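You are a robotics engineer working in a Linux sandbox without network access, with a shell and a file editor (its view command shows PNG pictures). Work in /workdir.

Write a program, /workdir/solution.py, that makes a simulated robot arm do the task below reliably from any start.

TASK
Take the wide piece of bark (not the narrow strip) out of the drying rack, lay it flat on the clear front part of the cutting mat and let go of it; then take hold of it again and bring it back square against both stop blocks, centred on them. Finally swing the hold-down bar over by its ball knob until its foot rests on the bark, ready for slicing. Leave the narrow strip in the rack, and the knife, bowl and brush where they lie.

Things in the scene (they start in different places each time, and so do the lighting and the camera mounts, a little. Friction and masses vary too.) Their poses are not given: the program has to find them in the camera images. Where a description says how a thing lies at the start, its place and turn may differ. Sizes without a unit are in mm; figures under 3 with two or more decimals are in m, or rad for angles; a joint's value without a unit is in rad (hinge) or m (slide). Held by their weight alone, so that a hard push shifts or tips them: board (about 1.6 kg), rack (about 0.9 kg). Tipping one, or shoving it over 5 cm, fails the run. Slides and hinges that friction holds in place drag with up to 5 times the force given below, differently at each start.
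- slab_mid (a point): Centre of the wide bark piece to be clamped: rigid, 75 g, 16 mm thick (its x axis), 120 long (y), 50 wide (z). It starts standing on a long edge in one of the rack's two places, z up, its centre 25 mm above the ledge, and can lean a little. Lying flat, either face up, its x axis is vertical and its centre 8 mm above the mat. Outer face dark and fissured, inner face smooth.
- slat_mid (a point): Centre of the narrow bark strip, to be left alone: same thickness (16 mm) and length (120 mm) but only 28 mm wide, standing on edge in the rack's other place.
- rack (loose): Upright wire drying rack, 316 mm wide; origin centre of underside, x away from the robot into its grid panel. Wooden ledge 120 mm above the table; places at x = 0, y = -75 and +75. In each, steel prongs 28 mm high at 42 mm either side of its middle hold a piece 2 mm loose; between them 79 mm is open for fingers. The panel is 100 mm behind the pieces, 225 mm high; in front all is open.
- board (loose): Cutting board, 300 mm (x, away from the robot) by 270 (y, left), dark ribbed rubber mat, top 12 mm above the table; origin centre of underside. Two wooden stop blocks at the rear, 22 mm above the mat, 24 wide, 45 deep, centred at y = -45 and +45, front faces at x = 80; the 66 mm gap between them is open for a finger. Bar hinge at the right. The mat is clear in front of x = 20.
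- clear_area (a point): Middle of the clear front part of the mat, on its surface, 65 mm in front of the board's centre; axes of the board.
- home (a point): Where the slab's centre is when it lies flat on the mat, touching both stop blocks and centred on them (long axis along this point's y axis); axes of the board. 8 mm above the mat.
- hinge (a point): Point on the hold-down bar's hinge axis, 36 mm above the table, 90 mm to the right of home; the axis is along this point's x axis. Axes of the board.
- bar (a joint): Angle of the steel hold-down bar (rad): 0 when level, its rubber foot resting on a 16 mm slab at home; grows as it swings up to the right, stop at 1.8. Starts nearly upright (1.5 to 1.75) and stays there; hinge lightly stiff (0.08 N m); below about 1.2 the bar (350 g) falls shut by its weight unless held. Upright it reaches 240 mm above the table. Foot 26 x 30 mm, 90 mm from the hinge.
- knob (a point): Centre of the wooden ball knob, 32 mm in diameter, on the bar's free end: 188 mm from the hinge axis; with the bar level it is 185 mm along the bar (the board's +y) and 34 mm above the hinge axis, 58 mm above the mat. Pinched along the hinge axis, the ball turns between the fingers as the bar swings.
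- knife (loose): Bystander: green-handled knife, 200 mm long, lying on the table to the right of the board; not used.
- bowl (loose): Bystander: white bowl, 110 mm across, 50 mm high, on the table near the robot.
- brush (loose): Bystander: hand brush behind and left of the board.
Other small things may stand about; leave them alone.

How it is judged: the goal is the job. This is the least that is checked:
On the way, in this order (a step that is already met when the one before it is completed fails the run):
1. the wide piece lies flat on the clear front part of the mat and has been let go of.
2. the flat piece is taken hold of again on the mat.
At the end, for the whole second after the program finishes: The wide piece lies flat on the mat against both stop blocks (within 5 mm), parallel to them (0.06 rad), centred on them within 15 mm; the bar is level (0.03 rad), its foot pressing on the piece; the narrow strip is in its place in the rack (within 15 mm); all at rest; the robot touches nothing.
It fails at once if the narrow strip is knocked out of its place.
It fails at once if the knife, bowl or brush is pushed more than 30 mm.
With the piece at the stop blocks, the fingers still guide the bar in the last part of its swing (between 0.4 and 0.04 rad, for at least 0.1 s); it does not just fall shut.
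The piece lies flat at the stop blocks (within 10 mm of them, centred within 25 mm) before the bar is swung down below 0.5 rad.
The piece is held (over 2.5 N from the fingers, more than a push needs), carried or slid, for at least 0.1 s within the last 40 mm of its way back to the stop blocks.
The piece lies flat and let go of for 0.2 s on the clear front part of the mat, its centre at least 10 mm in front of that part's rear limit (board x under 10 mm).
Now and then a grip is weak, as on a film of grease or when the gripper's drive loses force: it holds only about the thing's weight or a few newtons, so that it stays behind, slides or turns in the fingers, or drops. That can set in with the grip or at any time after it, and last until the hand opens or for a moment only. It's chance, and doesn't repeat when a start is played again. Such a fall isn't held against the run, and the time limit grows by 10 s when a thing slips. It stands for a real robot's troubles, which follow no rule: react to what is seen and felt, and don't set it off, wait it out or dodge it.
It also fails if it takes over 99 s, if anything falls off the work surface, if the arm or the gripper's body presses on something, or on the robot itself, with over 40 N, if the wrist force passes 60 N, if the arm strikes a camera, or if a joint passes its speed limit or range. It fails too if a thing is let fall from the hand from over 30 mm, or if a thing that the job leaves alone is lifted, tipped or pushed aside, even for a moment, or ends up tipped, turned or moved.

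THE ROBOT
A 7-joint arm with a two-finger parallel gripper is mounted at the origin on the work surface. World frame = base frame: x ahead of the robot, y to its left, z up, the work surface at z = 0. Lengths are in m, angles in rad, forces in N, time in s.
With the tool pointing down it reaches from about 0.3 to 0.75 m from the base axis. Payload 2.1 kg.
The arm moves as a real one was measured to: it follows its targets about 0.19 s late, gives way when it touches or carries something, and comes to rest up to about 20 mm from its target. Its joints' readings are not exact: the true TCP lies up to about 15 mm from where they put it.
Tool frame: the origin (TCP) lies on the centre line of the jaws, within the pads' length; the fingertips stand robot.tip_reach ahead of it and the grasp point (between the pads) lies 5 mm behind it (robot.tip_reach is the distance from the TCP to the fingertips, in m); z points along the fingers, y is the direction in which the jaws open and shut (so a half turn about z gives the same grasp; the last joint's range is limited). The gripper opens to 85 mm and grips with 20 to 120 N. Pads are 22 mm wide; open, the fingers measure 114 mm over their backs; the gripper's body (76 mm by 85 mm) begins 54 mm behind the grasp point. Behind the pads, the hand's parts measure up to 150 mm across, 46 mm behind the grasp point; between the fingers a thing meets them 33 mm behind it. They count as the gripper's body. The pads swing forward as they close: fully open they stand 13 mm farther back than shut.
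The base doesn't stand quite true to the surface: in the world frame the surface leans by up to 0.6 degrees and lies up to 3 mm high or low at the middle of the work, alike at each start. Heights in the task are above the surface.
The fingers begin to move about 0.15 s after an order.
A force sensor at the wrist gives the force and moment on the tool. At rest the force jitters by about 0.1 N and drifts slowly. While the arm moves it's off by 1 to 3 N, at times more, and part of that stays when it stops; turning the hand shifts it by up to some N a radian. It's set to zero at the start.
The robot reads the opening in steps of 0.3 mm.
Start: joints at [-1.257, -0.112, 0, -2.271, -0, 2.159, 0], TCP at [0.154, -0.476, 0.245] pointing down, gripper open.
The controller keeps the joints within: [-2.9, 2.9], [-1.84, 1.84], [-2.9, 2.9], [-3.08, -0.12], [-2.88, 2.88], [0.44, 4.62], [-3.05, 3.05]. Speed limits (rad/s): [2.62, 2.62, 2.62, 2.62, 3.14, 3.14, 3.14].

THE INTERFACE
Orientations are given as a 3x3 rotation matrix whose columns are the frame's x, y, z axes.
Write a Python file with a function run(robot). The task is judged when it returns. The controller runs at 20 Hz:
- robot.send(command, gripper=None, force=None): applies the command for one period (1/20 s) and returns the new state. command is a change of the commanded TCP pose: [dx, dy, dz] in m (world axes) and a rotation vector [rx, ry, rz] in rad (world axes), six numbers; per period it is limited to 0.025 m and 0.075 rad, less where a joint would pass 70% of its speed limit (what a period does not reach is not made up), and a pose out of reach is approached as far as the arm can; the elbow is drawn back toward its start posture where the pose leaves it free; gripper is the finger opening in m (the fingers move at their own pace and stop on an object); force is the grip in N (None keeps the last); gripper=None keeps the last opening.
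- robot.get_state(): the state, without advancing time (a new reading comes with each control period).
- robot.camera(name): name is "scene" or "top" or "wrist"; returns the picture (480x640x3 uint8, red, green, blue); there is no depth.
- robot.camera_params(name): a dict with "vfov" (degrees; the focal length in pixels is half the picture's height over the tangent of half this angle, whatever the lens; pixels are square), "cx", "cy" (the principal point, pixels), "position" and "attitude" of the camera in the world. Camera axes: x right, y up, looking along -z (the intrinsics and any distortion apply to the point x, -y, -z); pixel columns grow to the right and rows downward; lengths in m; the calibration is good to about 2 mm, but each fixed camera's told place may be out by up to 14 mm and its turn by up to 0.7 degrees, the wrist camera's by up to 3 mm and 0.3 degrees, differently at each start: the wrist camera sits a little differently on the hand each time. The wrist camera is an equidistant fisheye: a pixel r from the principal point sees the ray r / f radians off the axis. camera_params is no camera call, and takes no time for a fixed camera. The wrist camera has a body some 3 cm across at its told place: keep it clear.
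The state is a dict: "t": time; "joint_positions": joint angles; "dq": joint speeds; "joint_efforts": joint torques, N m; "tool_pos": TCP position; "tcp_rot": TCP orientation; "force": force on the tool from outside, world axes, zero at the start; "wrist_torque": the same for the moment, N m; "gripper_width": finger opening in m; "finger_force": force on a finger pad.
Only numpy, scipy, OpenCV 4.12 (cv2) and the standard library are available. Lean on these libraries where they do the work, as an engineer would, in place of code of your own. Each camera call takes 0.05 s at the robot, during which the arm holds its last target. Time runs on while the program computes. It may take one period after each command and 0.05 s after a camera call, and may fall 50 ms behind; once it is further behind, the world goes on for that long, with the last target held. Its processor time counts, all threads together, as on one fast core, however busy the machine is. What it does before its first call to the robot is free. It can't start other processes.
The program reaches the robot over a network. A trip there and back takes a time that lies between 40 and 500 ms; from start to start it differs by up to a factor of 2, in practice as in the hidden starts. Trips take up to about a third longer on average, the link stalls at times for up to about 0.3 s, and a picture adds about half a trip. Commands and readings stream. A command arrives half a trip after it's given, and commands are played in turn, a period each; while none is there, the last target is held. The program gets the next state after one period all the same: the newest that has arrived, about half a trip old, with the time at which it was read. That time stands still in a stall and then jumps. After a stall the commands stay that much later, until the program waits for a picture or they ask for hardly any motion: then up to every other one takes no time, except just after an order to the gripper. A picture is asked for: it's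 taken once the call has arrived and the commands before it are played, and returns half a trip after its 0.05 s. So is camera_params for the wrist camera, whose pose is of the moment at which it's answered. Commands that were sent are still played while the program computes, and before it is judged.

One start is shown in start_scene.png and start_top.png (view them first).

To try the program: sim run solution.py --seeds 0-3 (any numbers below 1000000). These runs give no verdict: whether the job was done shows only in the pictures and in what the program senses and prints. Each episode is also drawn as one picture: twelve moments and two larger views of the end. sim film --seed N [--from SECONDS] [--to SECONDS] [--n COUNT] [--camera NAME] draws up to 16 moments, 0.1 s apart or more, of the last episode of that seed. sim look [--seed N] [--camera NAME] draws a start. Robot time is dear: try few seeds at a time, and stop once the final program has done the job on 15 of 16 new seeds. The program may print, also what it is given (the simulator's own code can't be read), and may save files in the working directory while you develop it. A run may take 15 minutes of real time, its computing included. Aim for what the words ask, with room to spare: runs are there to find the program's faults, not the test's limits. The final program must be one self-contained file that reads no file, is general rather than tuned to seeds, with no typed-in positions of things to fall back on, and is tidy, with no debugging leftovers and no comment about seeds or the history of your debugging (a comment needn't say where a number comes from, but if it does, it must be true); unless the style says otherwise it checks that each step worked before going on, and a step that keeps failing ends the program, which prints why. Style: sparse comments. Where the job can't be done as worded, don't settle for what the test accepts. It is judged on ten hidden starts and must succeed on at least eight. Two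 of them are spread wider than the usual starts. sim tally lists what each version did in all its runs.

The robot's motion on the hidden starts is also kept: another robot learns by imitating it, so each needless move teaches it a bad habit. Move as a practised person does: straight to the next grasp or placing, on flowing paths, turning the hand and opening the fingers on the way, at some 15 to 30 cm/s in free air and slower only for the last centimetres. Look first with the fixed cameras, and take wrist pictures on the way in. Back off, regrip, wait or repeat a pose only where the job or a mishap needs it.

View /workdir/start_scene.png

View /workdir/start_top.png

```bash
cd /workdir; ls -la; sim --help; sim run --help; sim look --help; sim film --help; nproc; python3 -V
```

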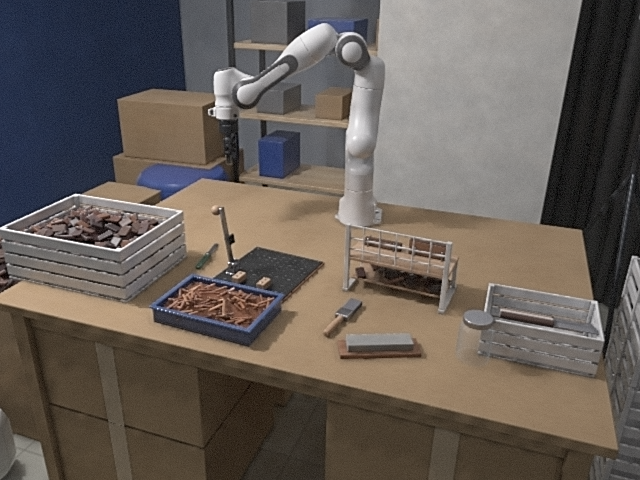

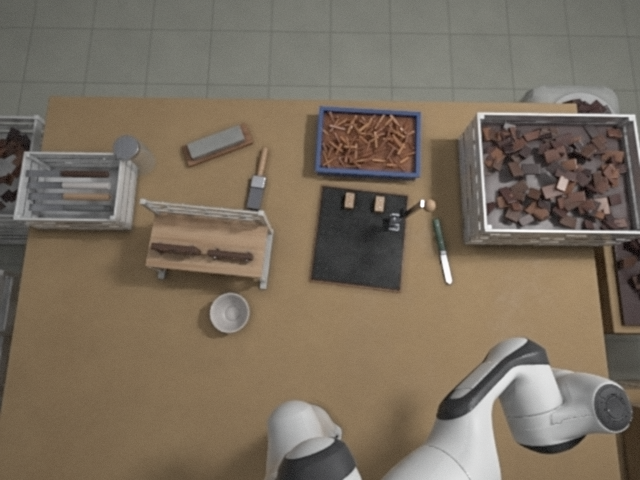

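```text
total 888
drwxr-xr-x  3 agent agent   4096 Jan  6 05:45 .
drwxr-xr-x 23 root  root    4096 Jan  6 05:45 ..
drwxr-xr-x  2 agent agent   4096 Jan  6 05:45 pics
-rw-r--r--  1 agent agent 490075 Jan  1  1970 start_scene.png
-rw-r--r--  1 agent agent 402397 Jan  1  1970 start_top.png
usage: sim [-h] {run,look,film,tally} ...

positional arguments:
  {run,look,film,tally}

options:
  -h, --help            show this help message and exit
usage: sim run [-h] [--seeds SEEDS] [--film] program

positional arguments:
  program

options:
  -h, --help     show this help message and exit
  --seeds SEEDS
  --film
usage: sim look [-h] [--seed SEED] [--camera CAMERA]

options:
  -h, --help       show this help message and exit
  --seed SEED
  --camera CAMERA
usage: sim film [-h] [--seed SEED] [--from START] [--to STOP] [--n N]
                [--camera CAMERA]

options:
  -h, --help       show this help message and exit
  --seed SEED
  --from START
  --to STOP
  --n N
  --camera CAMERA
4
Python 3.13.15
```

```bash
cd /workdir; mkdir -p data; cat > grab.py <<'E'
import numpy as np, cv2, pickle, time, os, glob
def run(robot):
    s=robot.get_state(); print(s, robot.tip_reach, [a for a in dir(robot) if not a.startswith('_')])
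    d={'state':s}
    for c in ('scene','top','wrist'):
        d[c]=robot.camera(c); d[c+'_p']=robot.camera_params(c); print(c,d[c+'_p'], robot.get_state()['t'])
    n=len(glob.glob('data/g*.pkl'))
    pickle.dump(d,open('data/g%03d.pkl'%n,'wb'))
E
time sim run grab.py --seeds 0-1; ls data pics; python3 -c "import cv2,scipy,numpy;print(cv2.__version__)"; pip list 2>/dev/null
```

```bash
cd /workdir; time sim look --seed 2 --camera top; sim tally
```

```text
seed 0: ran (2.13 s)
  peaks (forces smoothed over 0.04 s; joint_speed as a share of its limit): {'wrist_N': 0.05, 'joint_speed': 0.0}
  printed:
    {'t': 0.0, 'joint_positions': array([-1.25700315e+00, -1.10516509e-01,  6.13737229e-06, -2.27386507e+00,
            2.35299596e-07,  2.15924149e+00,  6.09716492e-06]), 'dq': array([-0.00066376,  0.00019876, -0.00045585,  0.00034702,  0.00024573,
            0.000909  , -0.00090213]), 'joint_efforts': array([-9.50153542e-02, -2.74010229e+01, -2.12508169e-01,  2.32650067e+01,
            6.59822126e-01,  2.51152427e+00, -1.40939504e-02]), 'tool_pos': array([ 0.1539234 , -0.4743085 ,  0.24339098]), 'tcp_rot': array([[ 3.08666079e-01, -9.51169619e-01, -1.26820437e-03],
           [-9.51161597e-01, -3.08668685e-01,  3.90635907e-03],
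           [-4.10706504e-03,  5.06757258e-07, -9.99991566e-01]]), 'force': array([0., 0., 0.]), 'wrist_torque': array([-0.00221986, -0.00143589, -0.00333903]), 'finger_force': 0.0, 'gripper_width': 0.085374} 0.014 ['MotionError', 'camera', 'camera_params', 'get_state', 'send', 'tip_reach']
    scene {'vfov': 45.21743448098625, 'cx': 316.7984694380694, 'cy': 237.75364738256437, 'position': array([2.04017587, 0.54595462, 0.89584611]), 'attitude': array([[-0.334599  , -0.38881119,  0.85841095],
           [ 0.94233838, -0.14430614,  0.30195052],
           [ 0.00647223,  0.90994593,  0.4146764 ]])} 0.1583
    top {'vfov': 57.48400573514044, 'cx': 320.7859872372584, 'cy': 240.29774548339452, 'position': array([ 0.26790203, -0.01116688,  1.26307818]), 'attitude': array([[-0.03088224,  0.97610004, -0.21511623],
           [-0.99951923, -0.02956527,  0.00933788],
           [ 0.00275474,  0.21530118,  0.97654381]])} 0.4
    wrist {'vfov': 65.70646984690485, 'cx': 314.4287680031152, 'cy': 244.47533064948175, 'position': array([ 0.12832207, -0.41317005,  0.3725573 ]), 'attitude': array([[ 9.51318182e-01, -2.97460235e-01, -8.06915387e-02],
           [ 3.08209139e-01,  9.18912088e-01,  2.46186313e-01],
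           [ 9.17791963e-04, -2.59071385e-01,  9.65857741e-01]])} 0.775
seed 1: ran (1.84 s)
  peaks (forces smoothed over 0.04 s; joint_speed as a share of its limit): {'wrist_N': 0.05, 'joint_speed': 0.0}
  printed:
    {'t': 0.0, 'joint_positions': array([-1.25699929e+00, -1.10512979e-01,  7.65699296e-07, -2.27386891e+00,
            1.32338488e-06,  2.15925168e+00, -1.51619290e-06]), 'dq': array([-0.0005684 ,  0.00044094,  0.00078833,  0.00091118,  0.00032758,
            0.000414  , -0.0007153 ]), 'joint_efforts': array([-9.40465914e-02, -2.73938144e+01, -2.09042773e-01,  2.32735876e+01,
            6.66243380e-01,  2.51429285e+00, -1.42068164e-02]), 'tool_pos': array([ 0.15392318, -0.47430943,  0.24338838]), 'tcp_rot': array([[ 3.08671338e-01, -9.51167915e-01, -1.26590243e-03],
           [-9.51159903e-01, -3.08673934e-01,  3.90413695e-03],
           [-4.10424089e-03, -1.01954140e-06, -9.99991578e-01]]), 'force': array([0., 0., 0.]), 'wrist_torque': array([ 0.00329498, -0.00753877,  0.00223042]), 'finger_force': 0.0, 'gripper_width': 0.085374} 0.014 ['MotionError', 'camera', 'camera_params', 'get_state', 'send', 'tip_reach']
    scene {'vfov': 45.21743448098625, 'cx': 316.7984694380694, 'cy': 237.75364738256437, 'position': array([2.0470863 , 0.52436479, 0.8515302 ]), 'attitude': array([[-0.32397498, -0.38363323,  0.86479232],
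           [ 0.94606213, -0.1338679 ,  0.29503532],
           [ 0.00258258,  0.91373132,  0.40631072]])} 0.1167
    top {'vfov': 57.48400573514044, 'cx': 320.7859872372584, 'cy': 240.29774548339452, 'position': array([0.23952791, 0.00219488, 1.27820303]), 'attitude': array([[-3.97077655e-02,  9.74104562e-01, -2.22583905e-01],
           [-9.99178054e-01, -4.05268700e-02,  8.88289172e-04],
           [-8.15534246e-03,  2.22436225e-01,  9.74913133e-01]])} 0.275
    wrist {'vfov': 65.70646984690485, 'cx': 314.4287680031152, 'cy': 244.47533064948175, 'position': array([ 0.12832288, -0.41316988,  0.37255916]), 'attitude': array([[ 9.51318114e-01, -2.97460496e-01, -8.06913787e-02],
           [ 3.08209350e-01,  9.18912018e-01,  2.46186313e-01],
           [ 9.17574959e-04, -2.59071336e-01,  9.65857754e-01]])} 0.5083
2 run
data:
g000.pkl
g001.pkl

pics:
4.12.0

real	0m5.959s
user	0m0.032s
sys	0m0.000s
```

```text
picture: /workdir/pics/look_1.png
version 1, grab.py: 2 runs, on seeds 0-1; peak wrist force 0 N, highest fall 0 mm, largest shift of a thing to be left alone 0 mm
The program as it stands hasn't run.

real	0m2.507s
user	0m0.034s
sys	0m0.013s
```

```bash
cd /workdir; sim run grab.py --seeds 2-11 | grep seed; cat > m.py <<'E'
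import pickle,cv2,numpy as np,glob
D=[pickle.load(open(f,'rb')) for f in sorted(glob.glob('data/g*.pkl'))]
def grid(ims,c):
    while len(ims)%c: ims.append(np.zeros_like(ims[0]))
    return np.vstack([np.hstack(ims[i:i+c]) for i in range(0,len(ims),c)])[:,:,::-1]
cv2.imwrite('pics/tops.png',grid([d['top'][60:380] for d in D],3))
cv2.imwrite('pics/scenes.png',grid([d['scene'][130:400] for d in D],3))
cv2.imwrite('pics/w.png',grid([d['wrist'] for d in D[:2]],2))
E
python3 m.py
```

View /workdir/pics/tops.png

View /workdir/pics/scenes.png

View /workdir/pics/w.png

```text
seed 2: ran (2.16 s)
seed 3: ran (2.02 s)
seed 4: ran (1.95 s)
seed 5: ran (2.03 s)
seed 6: ran (1.84 s)
seed 7: ran (1.92 s)
seed 8: ran (2.23 s)
seed 9: ran (1.81 s)
seed 10: ran (2.17 s)
seed 11: ran (2.07 s)
```

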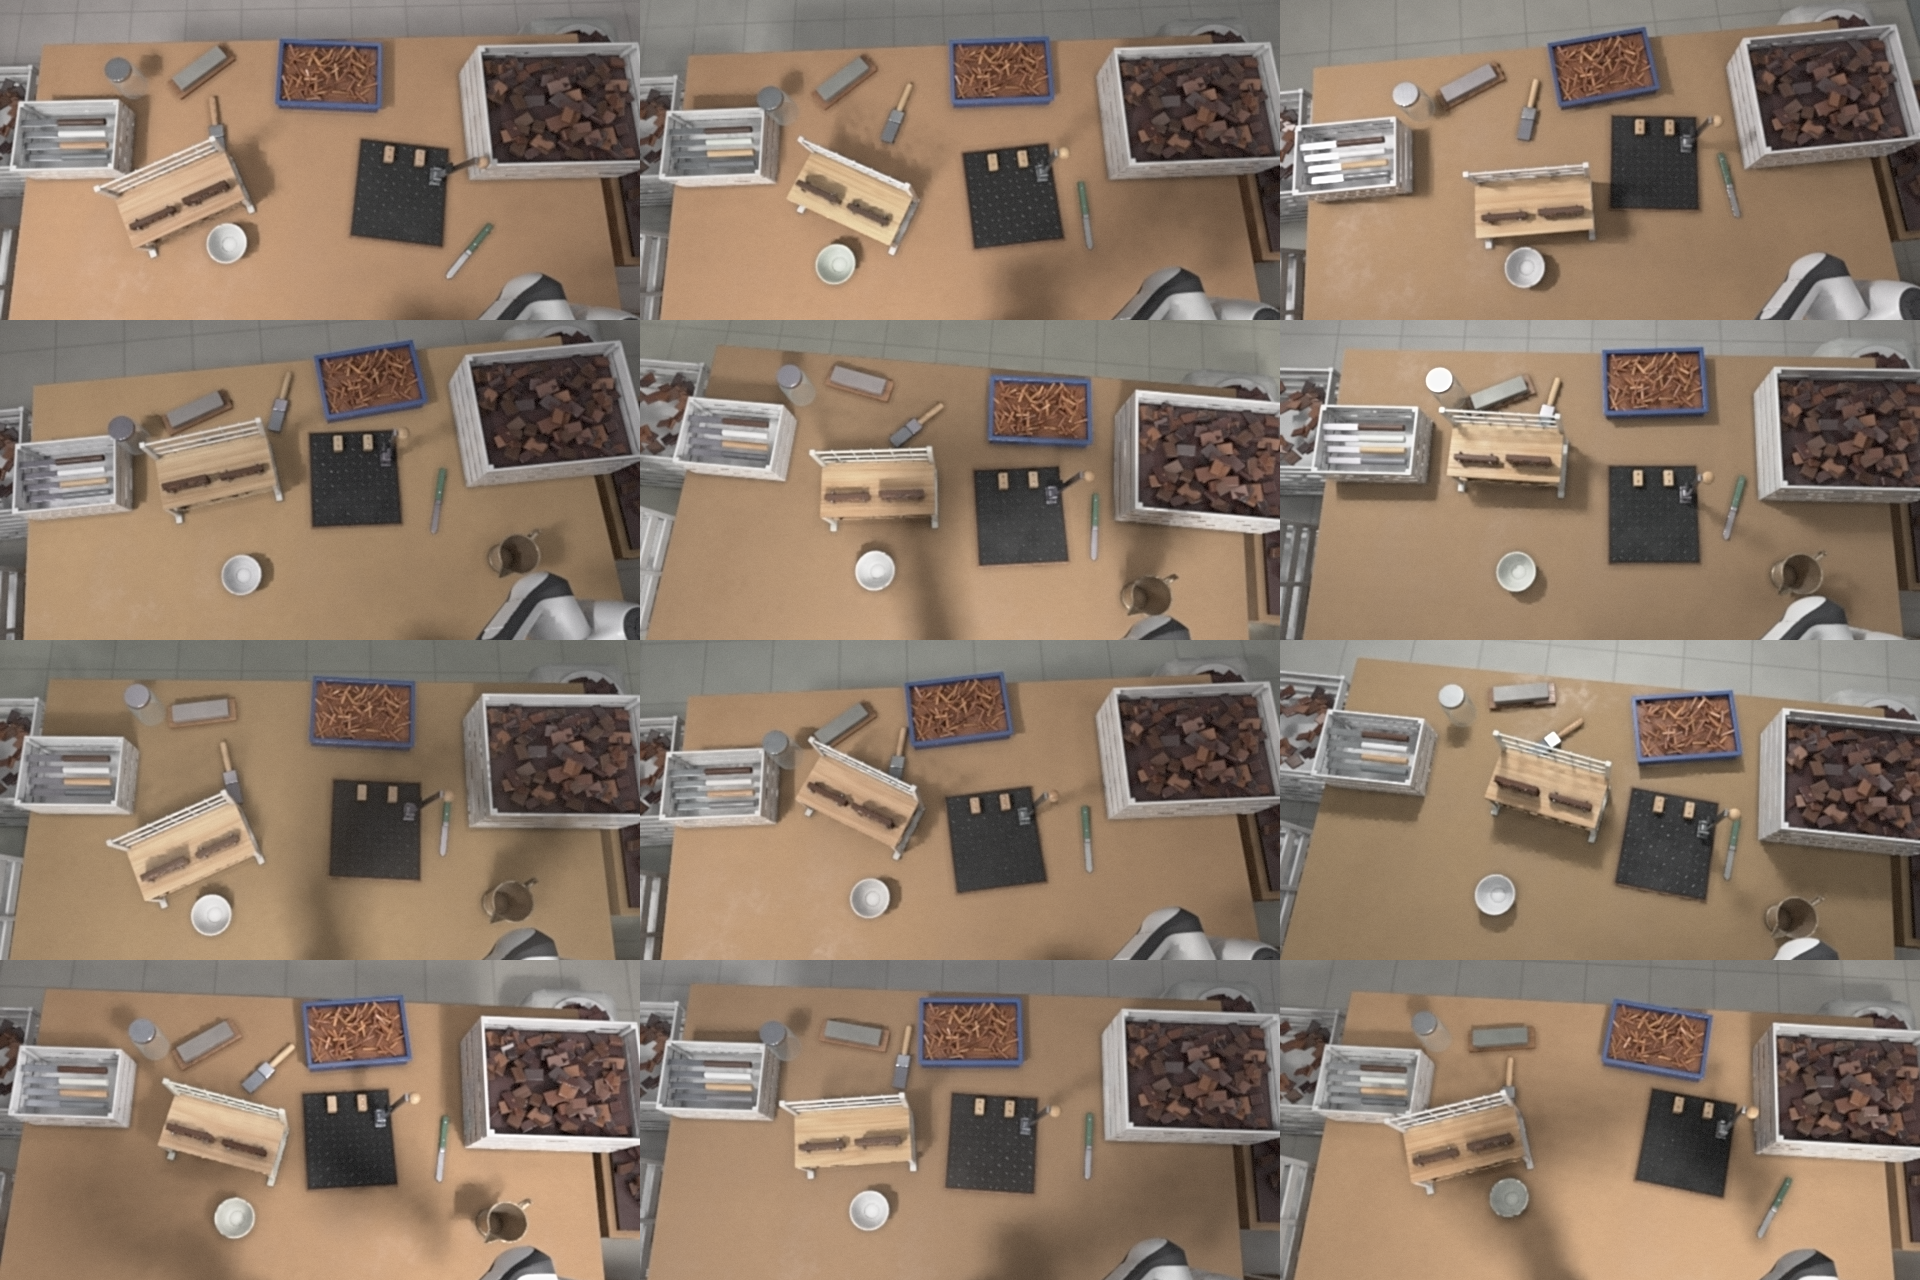

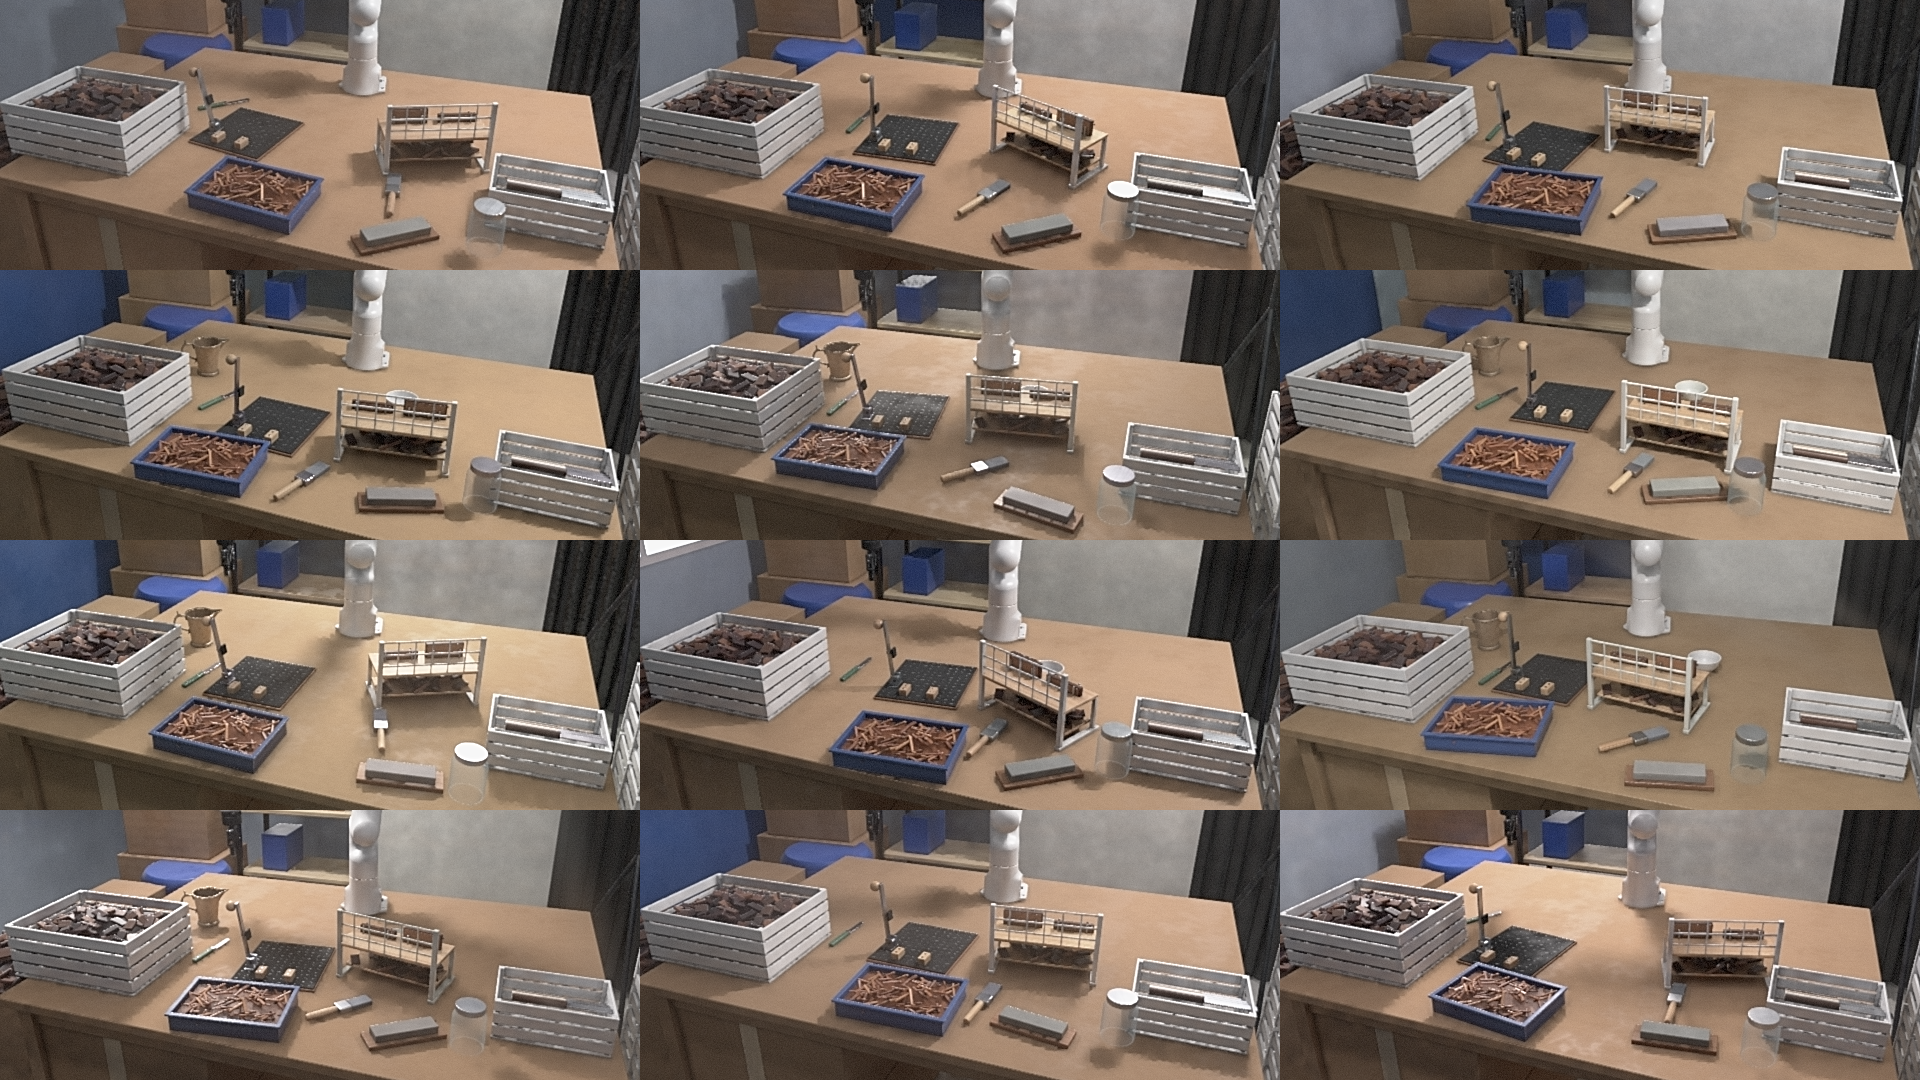

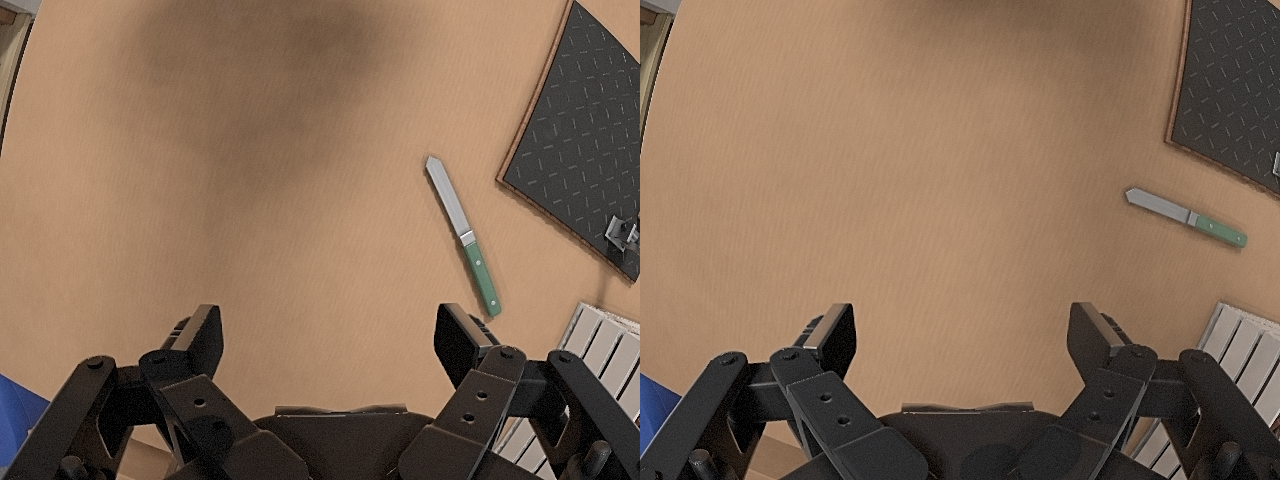

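```bash
cd /workdir; cat > m2.py <<'E'
from m import *
def rect(im,p,z,x0,x1,y0,y1,res):
    xs=np.arange(x1,x0,-res); ys=np.arange(y1,y0,-res)
    X,Y=np.meshgrid(xs,ys,indexing='ij'); P=np.stack([X,Y,0*X+z],-1)
    c=(P-p['position'])@p['attitude']; f=240/np.tan(np.radians(p['vfov'])/2)
    u=p['cx']+f*c[...,0]/-c[...,2]; v=p['cy']-f*c[...,1]/-c[...,2]
    return cv2.remap(im,u.astype('f4'),v.astype('f4'),cv2.INTER_CUBIC)
cv2.imwrite('pics/r.png',grid([rect(D[i]['top'],D[i]['top_p'],0.012,0.3,0.8,-0.4,0.6,0.001) for i in (0,2,6,7)],2))
cv2.imwrite('pics/z.png',grid([cv2.resize(D[i]['scene'][40:400,160:520],None,fx=2.7,fy=2.7,interpolation=cv2.INTER_CUBIC) for i in (0,7)],2))
E
python3 m2.py
```

View /workdir/pics/r.png

View /workdir/pics/z.png

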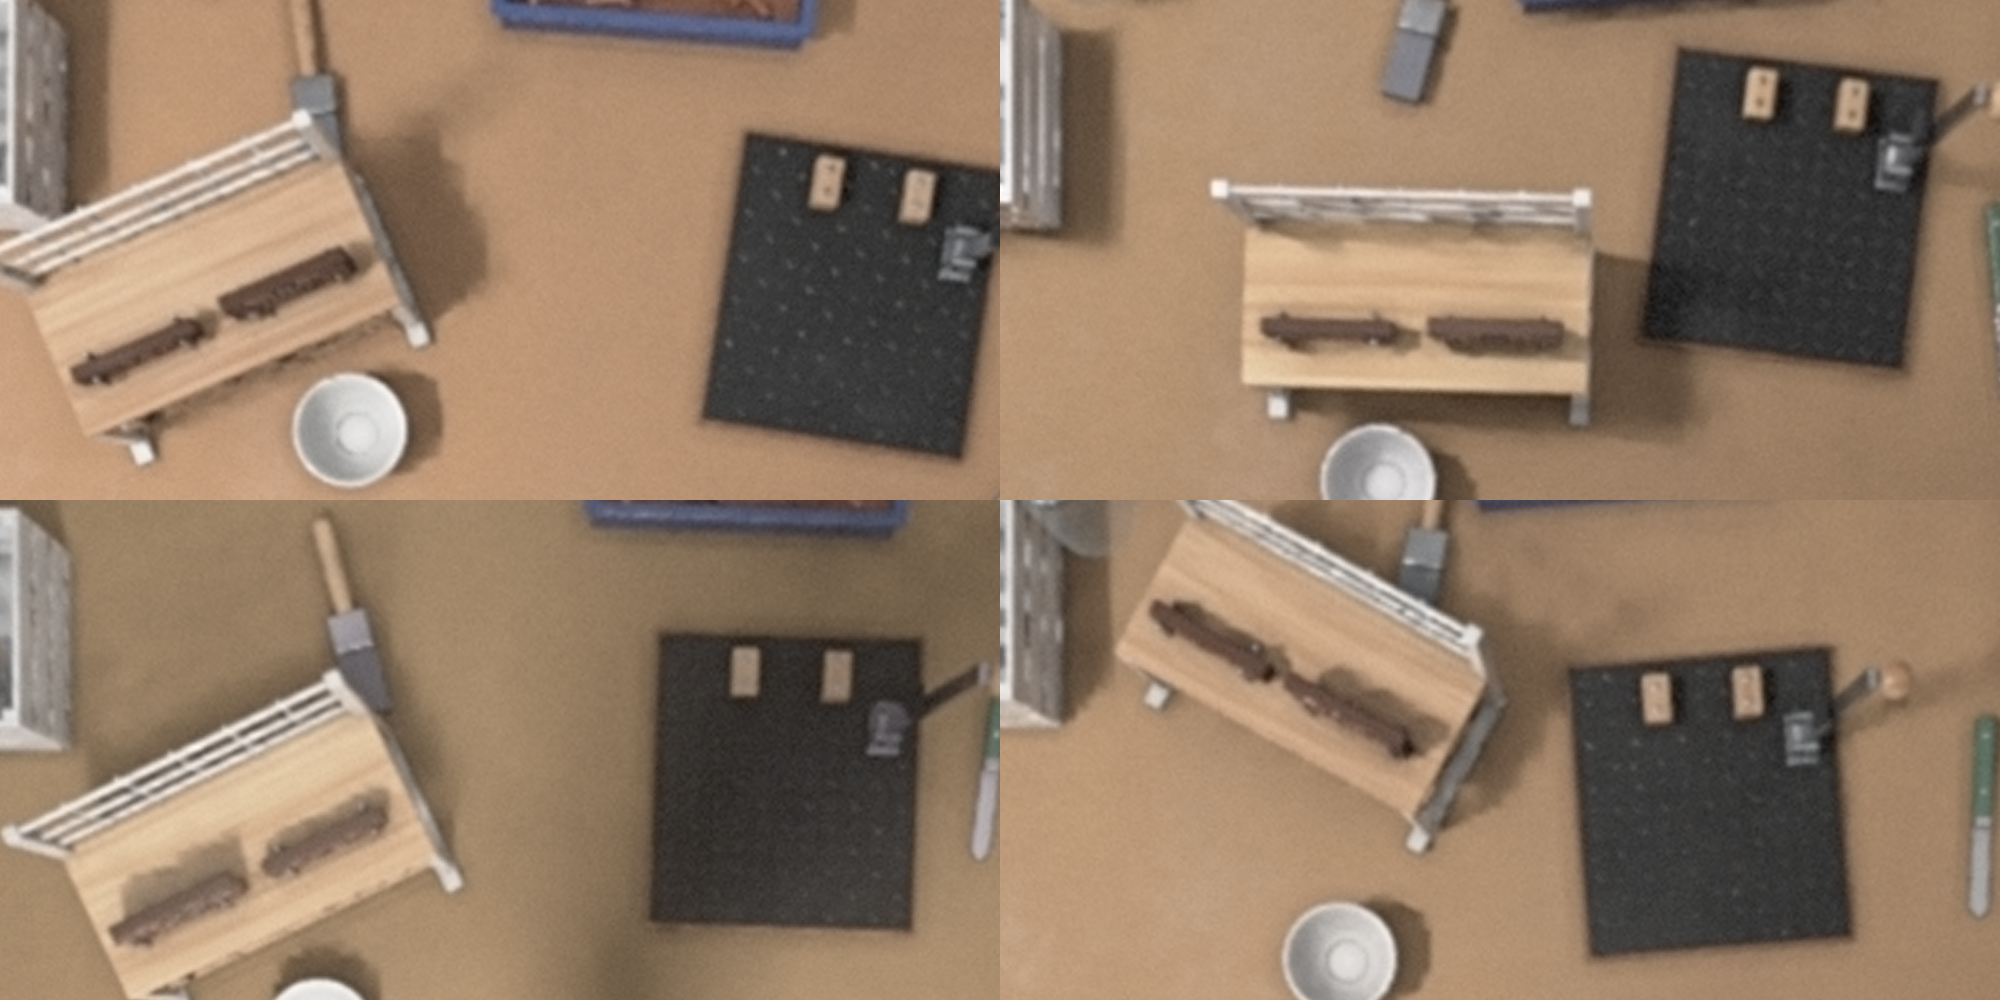

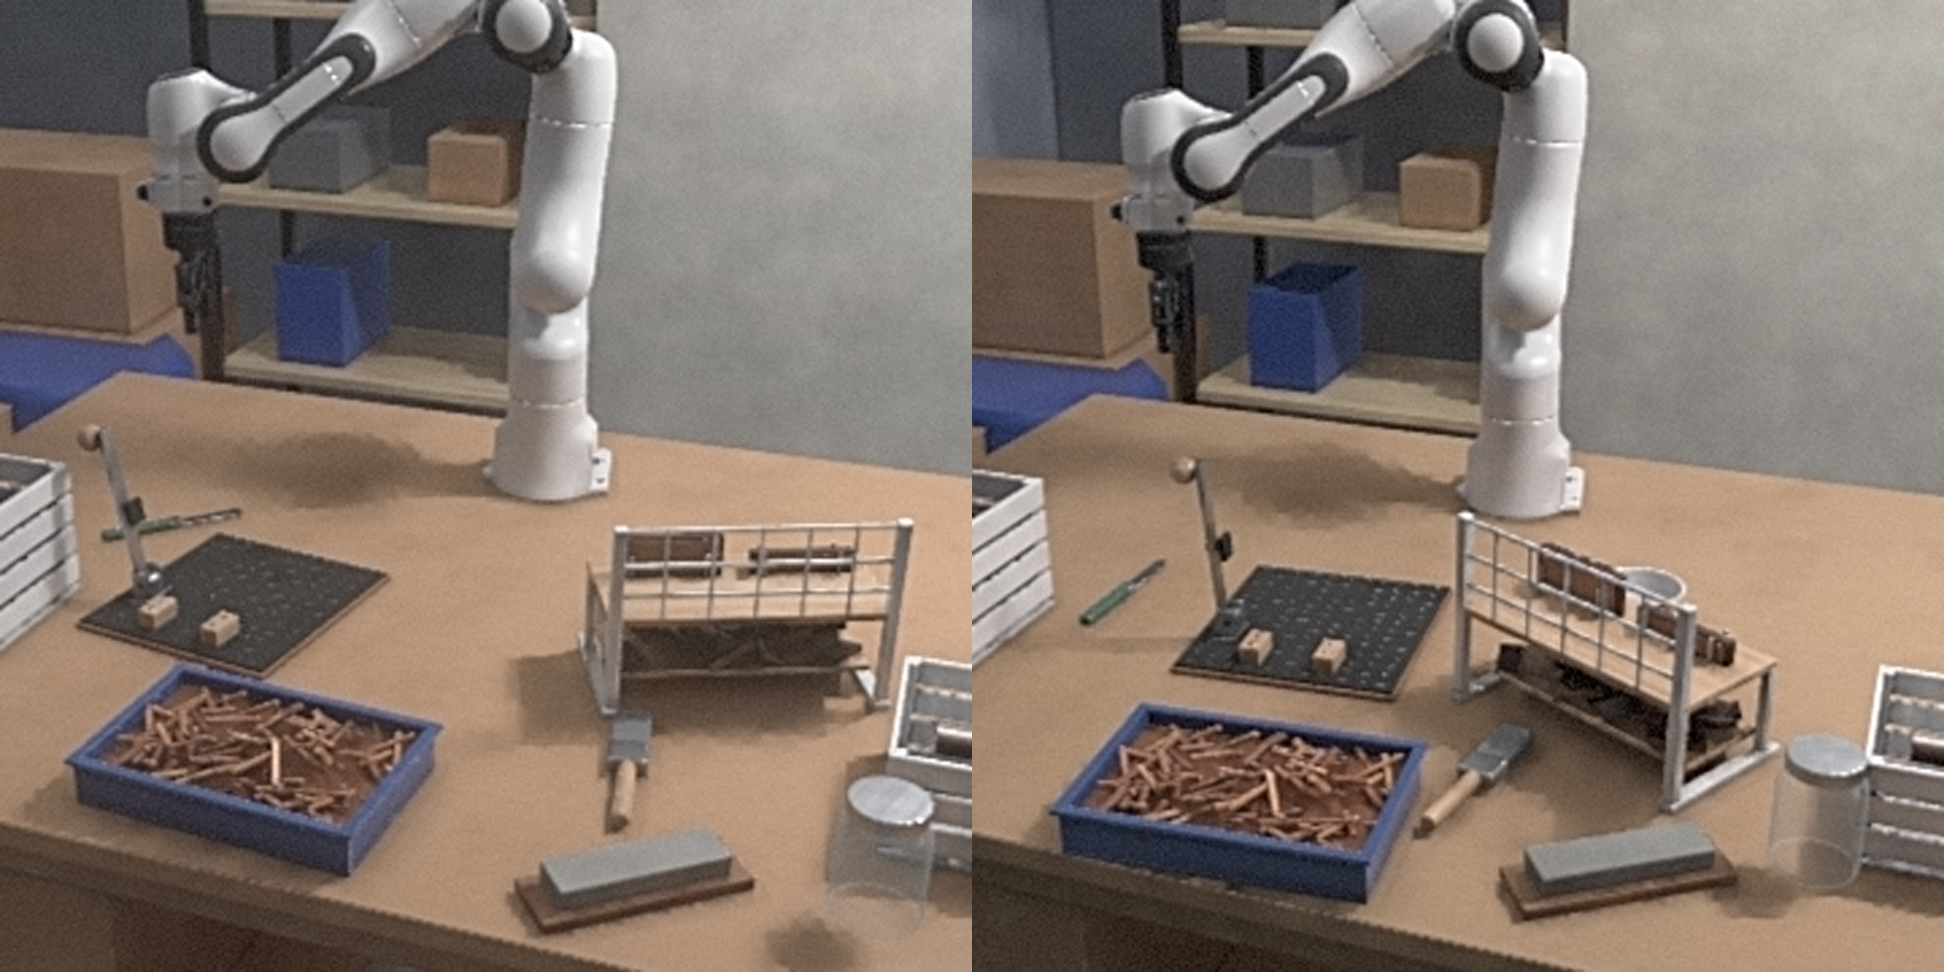

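```bash
cd /workdir; cat > vis.py <<'E'
import numpy as np, cv2
from scipy.spatial.transform import Rotation as Rot
cv2.setNumThreads(1)
def rot_z(a): return Rot.from_rotvec([0,0,a]).as_matrix()
class View:
    def __init__(self, image, params, fisheye=False):
        self.image=image.astype(np.float32); self.fisheye=fisheye
        self.pos=np.asarray(params['position']); self.rot=np.asarray(params['attitude'])
        self.f=image.shape[0]/2/np.tan(np.radians(params['vfov'])/2); self.centre=np.array([params['cx'],params['cy']])
    def project(self,P):
        c=(P-self.pos)@self.rot*[1,-1,-1]
        r=np.hypot(c[...,0],c[...,1])+1e-9
        s=np.arctan2(r,c[...,2])/r if self.fisheye else 1/c[...,2]
        return self.centre+self.f*c[...,:2]*s[...,None]
    def sample(self,uv,im=None):
        return cv2.remap(self.image if im is None else im,uv.astype(np.float32),None,cv2.INTER_LINEAR,borderMode=cv2.BORDER_REPLICATE)
def grid(a0,a1,b0,b1,res):
    return np.stack(np.meshgrid(np.arange(a0,a1+res/2,res),np.arange(b0,b1+res/2,res),indexing='ij'),-1)
def inside(p,c,h,res):
    return np.clip((np.asarray(h)-np.abs(p-c))/res+.5,0,1).prod(-1)
def search(view,z,feature,pattern,half,yaws,res):
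    G=grid(0.15,0.95,-0.65,0.75,res)
    im=feature(view.sample(view.project(np.dstack([G,np.full(G.shape[:2],z)]))))
    T=grid(-half,half,-half,half,res); best=[]
    for a in yaws:
        t=pattern(T@rot_z(a)[:2,:2]).astype(np.float32)
        _,s,_,(j,i)=cv2.minMaxLoc(cv2.matchTemplate(im,t,cv2.TM_CCOEFF_NORMED))
        best.append((s,*(G[i,j]-T[0,0]),a))
    return max(best)
def board0(v):
    res=.006
    pat=lambda p: -inside(p,0,(.15,.135),res)+inside(p,(.1025,.045),(.0225,.012),res)+inside(p,(.1025,-.045),(.0225,.012),res)
    return search(v,.012,lambda c:np.log(np.maximum(2*c[...,0]-c[...,2],0)+30),pat,.174,np.arange(-.7,.71,.07),res)
def rack0(v):
    res=.005
    def pat(p):
        bars=inside(p,(0,.075),(.011,.06),res)+inside(p,(0,-.075),(.011,.06),res)
        led=inside(p,(.008,0),(.05,.15),res)
        return led*(bars.sum()/led.sum())-bars
    def feat(c):
        g=np.log(c[...,0]+c[...,1]+20)
        return np.minimum(cv2.morphologyEx(g,cv2.MORPH_CLOSE,np.ones((9,9)))-g,.9)*-1*(c[...,0]>1.1*c[...,2])
    return search(v,.15,feat,pat,.155,np.arange(-1,1.01,.05),res)
def wide_side(v,rack):
    res=.003; x,y,a=rack
    G=grid(.05,.25,-.22,.22,res); P=np.dstack([0*G[...,0],G[...,1],G[...,0]])@rot_z(a).T+[x,y,0]
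    c=v.sample(v.project(P)); g=np.log(c[...,0]+c[...,1]+20)
    g=cv2.morphologyEx(g,cv2.MORPH_OPEN,np.ones((4,4)))
    T=grid(.102,.19,-.15,.15,res); out=[]
    for s in(1,-1):
        t=-inside(T,(.145,s*.075),(.028,.062),res)-inside(T,(.134,-s*.075),(.017,.062),res)
        out.append(cv2.matchTemplate(g,t.astype('f4'),cv2.TM_CCOEFF_NORMED).max())
    return out,c
E
cat > t1.py <<'E'
from m import D,grid as gg
from vis import *
import time
ims=[]
for i,d in enumerate(D):
    v=View(d['top'],d['top_p']); t=time.time(); b=board0(v); t1=time.time(); r=rack0(v); t2=time.time()
    w,c=wide_side(View(d['scene'],d['scene_p']),r[1:]); ims.append(cv2.resize(c[::-1].astype('u1'),None,fx=3,fy=3))
    print(i,np.round(b,3),np.round(r,3),np.round(w,2),round(t1-t,3),round(t2-t1,3), 'q7',round(np.arctan2(r[2],r[1])+1.571-r[3],2))
cv2.imwrite('pics/r.png',gg(ims,3))
d=D[0];s=d['state'];print(s['tcp_rot'].T@(d['wrist_p']['position']-s['tool_pos']),s['tcp_rot'].T@d['wrist_p']['attitude'])
E
python3 t1.py
```

View /workdir/pics/r.png

```text
0 [ 0.939  0.504 -0.254 -0.14 ] [0.675 0.46  0.335 0.4  ] [0.55 0.92] 0.051 0.1 q7 1.8
1 [ 0.931  0.48  -0.146  0.07 ] [ 0.618  0.455  0.31  -0.45 ] [0.83 0.52] 0.036 0.086 q7 2.62
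2 [ 0.914  0.594 -0.188 -0.14 ] [ 0.525  0.445  0.165 -0.05 ] [0.53 0.81] 0.027 0.085 q7 1.98
3 [ 0.928  0.588 -0.128 -0.07 ] [0.706 0.59  0.25  0.1  ] [0.87 0.52] 0.028 0.076 q7 1.87
4 [ 0.884  0.516 -0.17   0.14 ] [0.49  0.675 0.535 0.   ] [0.36 0.26] 0.03 0.079 q7 2.24
5 [ 0.926  0.486 -0.158  0.   ] [ 0.566  0.585  0.255 -0.05 ] [0.54 0.75] 0.03 0.085 q7 2.03
6 [ 0.922  0.522 -0.182 -0.07 ] [ 0.486  0.67   0.54  -0.05 ] [0.28 0.43] 0.029 0.083 q7 2.3
7 [ 0.941  0.498 -0.11   0.07 ] [ 0.629  0.585  0.28  -0.5  ] [0.51 0.76] 0.032 0.091 q7 2.52
8 [ 0.922  0.498 -0.194 -0.07 ] [ 0.625  0.555  0.165 -0.2  ] [0.52 0.49] 0.05 0.095 q7 2.06
9 [ 0.93   0.546 -0.122  0.07 ] [ 0.776  0.5    0.24  -0.25 ] [0.76 0.45] 0.032 0.083 q7 2.27
10 [ 0.92   0.51  -0.116 -0.07 ] [0.647 0.475 0.27  0.15 ] [0.46 0.85] 0.029 0.083 q7 1.94
11 [ 0.917  0.54  -0.254 -0.14 ] [0.55  0.445 0.365 0.3  ] [0.45 0.84] 0.027 0.077 q7 1.96
[-0.06658531  0.00547976 -0.12889393] [[ 4.79187181e-04 -9.64785751e-01 -2.63036548e-01]
 [-9.99999462e-01 -7.04378714e-04  7.61824258e-04]
 [-9.20274534e-04  2.63036041e-01 -9.64785569e-01]]
```

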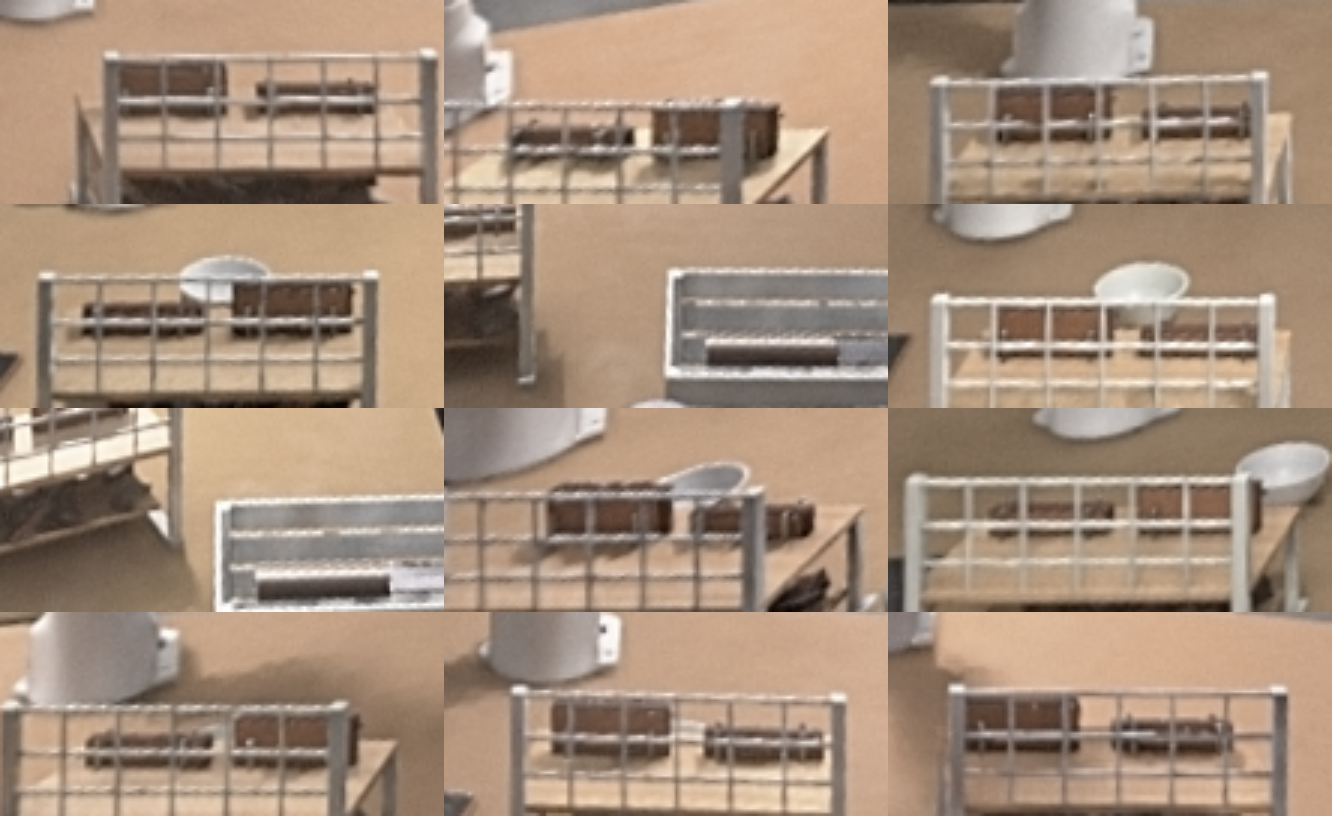

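```bash
cd /workdir; python3 - <<'E'
s=open('vis.py').read()
a=s.index('def rack0'); b=s.index('def wide_side')
s=s[:a]+'''def rack0(v):
    res=.005
    def pat(p):
        bars=inside(p,(0,.075),(.011,.06),res)+inside(p,(0,-.075),(.011,.06),res)
        led=inside(p,(.008,0),(.05,.15),res)
        return led*(bars.sum()/led.sum())-bars
    def feat(c):
        g=c[...,0]+20
        closed=cv2.morphologyEx(g,cv2.MORPH_CLOSE,np.ones((9,9)))
        wood=cv2.blur((c[...,0]>1.2*c[...,2]).astype('f4'),(15,15))
        f=np.minimum(1-g/closed,.5)
        return -f*(wood>.75)+0.02*(np.indices(g.shape).sum(0)%2).astype('f4')
    return search(v,.15,feat,pat,.155,np.arange(-1,1.01,.05),res)
'''+s[b:]
s=s.replace("g=cv2.morphologyEx(g,cv2.MORPH_OPEN,np.ones((4,4)))","g=cv2.morphologyEx(np.minimum(g,np.median(g)),cv2.MORPH_OPEN,np.ones((5,5)))")
open('vis.py','w').write(s)
E
python3 t1.py
```

```text
0 [ 0.939  0.504 -0.254 -0.14 ] [0.656 0.46  0.335 0.4  ] [0.57 0.93] 0.029 0.078 q7 1.8
1 [ 0.931  0.48  -0.146  0.07 ] [ 0.619  0.455  0.31  -0.45 ] [0.85 0.56] 0.027 0.075 q7 2.62
2 [ 0.914  0.594 -0.188 -0.14 ] [0.568 0.53  0.595 0.   ] [0.   0.08] 0.027 0.079 q7 2.41
3 [ 0.928  0.588 -0.128 -0.07 ] [0.704 0.59  0.25  0.1  ] [0.91 0.59] 0.027 0.076 q7 1.87
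4 [ 0.884  0.516 -0.17   0.14 ] [0.588 0.5   0.23  0.1  ] [0.47 0.85] 0.026 0.077 q7 1.9
5 [ 0.926  0.486 -0.158  0.   ] [ 0.591  0.585  0.255 -0.05 ] [0.59 0.83] 0.027 0.075 q7 2.03
6 [ 0.922  0.522 -0.182 -0.07 ] [0.552 0.415 0.31  0.45 ] [0.85 0.52] 0.027 0.077 q7 1.76
7 [ 0.941  0.498 -0.11   0.07 ] [ 0.623  0.585  0.28  -0.5  ] [0.49 0.79] 0.028 0.077 q7 2.52
8 [ 0.922  0.498 -0.194 -0.07 ] [ 0.628  0.555  0.165 -0.2  ] [0.63 0.54] 0.027 0.079 q7 2.06
9 [ 0.93   0.546 -0.122  0.07 ] [ 0.754  0.5    0.24  -0.25 ] [0.79 0.49] 0.025 0.077 q7 2.27
10 [ 0.92   0.51  -0.116 -0.07 ] [0.663 0.475 0.27  0.15 ] [0.49 0.87] 0.027 0.076 q7 1.94
11 [ 0.917  0.54  -0.254 -0.14 ] [0.625 0.445 0.365 0.3  ] [0.5  0.87] 0.026 0.078 q7 1.96
[-0.06658531  0.00547976 -0.12889393] [[ 4.79187181e-04 -9.64785751e-01 -2.63036548e-01]
 [-9.99999462e-01 -7.04378714e-04  7.61824258e-04]
 [-9.20274534e-04  2.63036041e-01 -9.64785569e-01]]
```

```bash
cd /workdir; python3 - <<'E'
s=open('vis.py').read()
a=s.index('def rack0'); b=s.index('def wide_side')
s=s[:a]+'''def rack0(v):
    res=.005
    def pat(p):
        bars=inside(p,(0,.075),(.008,.058),res)+inside(p,(0,-.075),(.008,.058),res)
        led=inside(p,(.008,0),(.05,.145),res)-inside(p,0,(.018,.145),res)
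        return bars/bars.sum()-led/led.sum()
    def feat(c):
        g=c[...,0]+10
        dark=np.clip((1-g/cv2.morphologyEx(g,cv2.MORPH_CLOSE,np.ones((9,9))))/.4,0,1)
        return (2*dark-1)*(c[...,0]>1.15*c[...,2])
    return search(v,.15,feat,pat,.155,np.arange(-1,1.01,.05),res,cv2.TM_CCORR)
'''+s[b:]
s=s.replace("yaws,res):","yaws,res,method=cv2.TM_CCOEFF_NORMED):").replace("(im,t,cv2.TM_CCOEFF_NORMED)","(im,t,method)")
s=s.replace("    return max(best)","    b=max(best);return (*b, max([c[0] for c in best if np.hypot(c[1]-b[1],c[2]-b[2])>.17]+[0]))")
s=s.replace("x,y,a=rack","x,y,a=rack[:3]")
open('vis.py','w').write(s)
E
python3 t1.py
```

```text
0 [ 0.939  0.504 -0.254 -0.14   0.   ] [1.872 0.46  0.335 0.4   0.793] [0.57 0.93] 0.024 0.047 q7 1.8
1 [ 0.931  0.48  -0.146  0.07   0.   ] [ 1.706  0.455  0.31  -0.45   0.696] [0.85 0.56] 0.018 0.046 q7 2.62
2 [ 0.914  0.594 -0.188 -0.14   0.   ] [ 1.869  0.445  0.165 -0.05   0.731] [0.52 0.85] 0.017 0.046 q7 1.98
3 [ 0.928  0.588 -0.128 -0.07   0.   ] [1.882 0.59  0.25  0.1   0.548] [0.91 0.59] 0.018 0.046 q7 1.87
4 [ 0.884  0.516 -0.17   0.14   0.   ] [1.263 0.5   0.23  0.1   0.645] [0.47 0.85] 0.018 0.046 q7 1.9
5 [ 0.926  0.486 -0.158  0.     0.   ] [ 1.649  0.59   0.265 -0.05   0.785] [0.58 0.8 ] 0.017 0.047 q7 2.04
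6 [ 0.922  0.522 -0.182 -0.07   0.   ] [1.463 0.415 0.31  0.4   0.645] [0.84 0.49] 0.018 0.048 q7 1.81
7 [ 0.941  0.498 -0.11   0.07   0.   ] [ 1.755  0.585  0.28  -0.45   0.678] [0.47 0.77] 0.018 0.045 q7 2.47
8 [ 0.922  0.498 -0.194 -0.07   0.   ] [ 1.553  0.555  0.165 -0.2    0.78 ] [0.63 0.54] 0.018 0.047 q7 2.06
9 [ 0.93   0.546 -0.122  0.07   0.   ] [ 1.875  0.5    0.24  -0.25   0.589] [0.79 0.49] 0.018 0.049 q7 2.27
10 [ 0.92   0.51  -0.116 -0.07   0.   ] [1.607 0.475 0.27  0.15  0.556] [0.49 0.87] 0.019 0.051 q7 1.94
11 [ 0.917  0.54  -0.254 -0.14   0.   ] [1.545 0.445 0.365 0.25  0.675] [0.53 0.87] 0.019 0.046 q7 2.01
[-0.06658531  0.00547976 -0.12889393] [[ 4.79187181e-04 -9.64785751e-01 -2.63036548e-01]
 [-9.99999462e-01 -7.04378714e-04  7.61824258e-04]
 [-9.20274534e-04  2.63036041e-01 -9.64785569e-01]]
```

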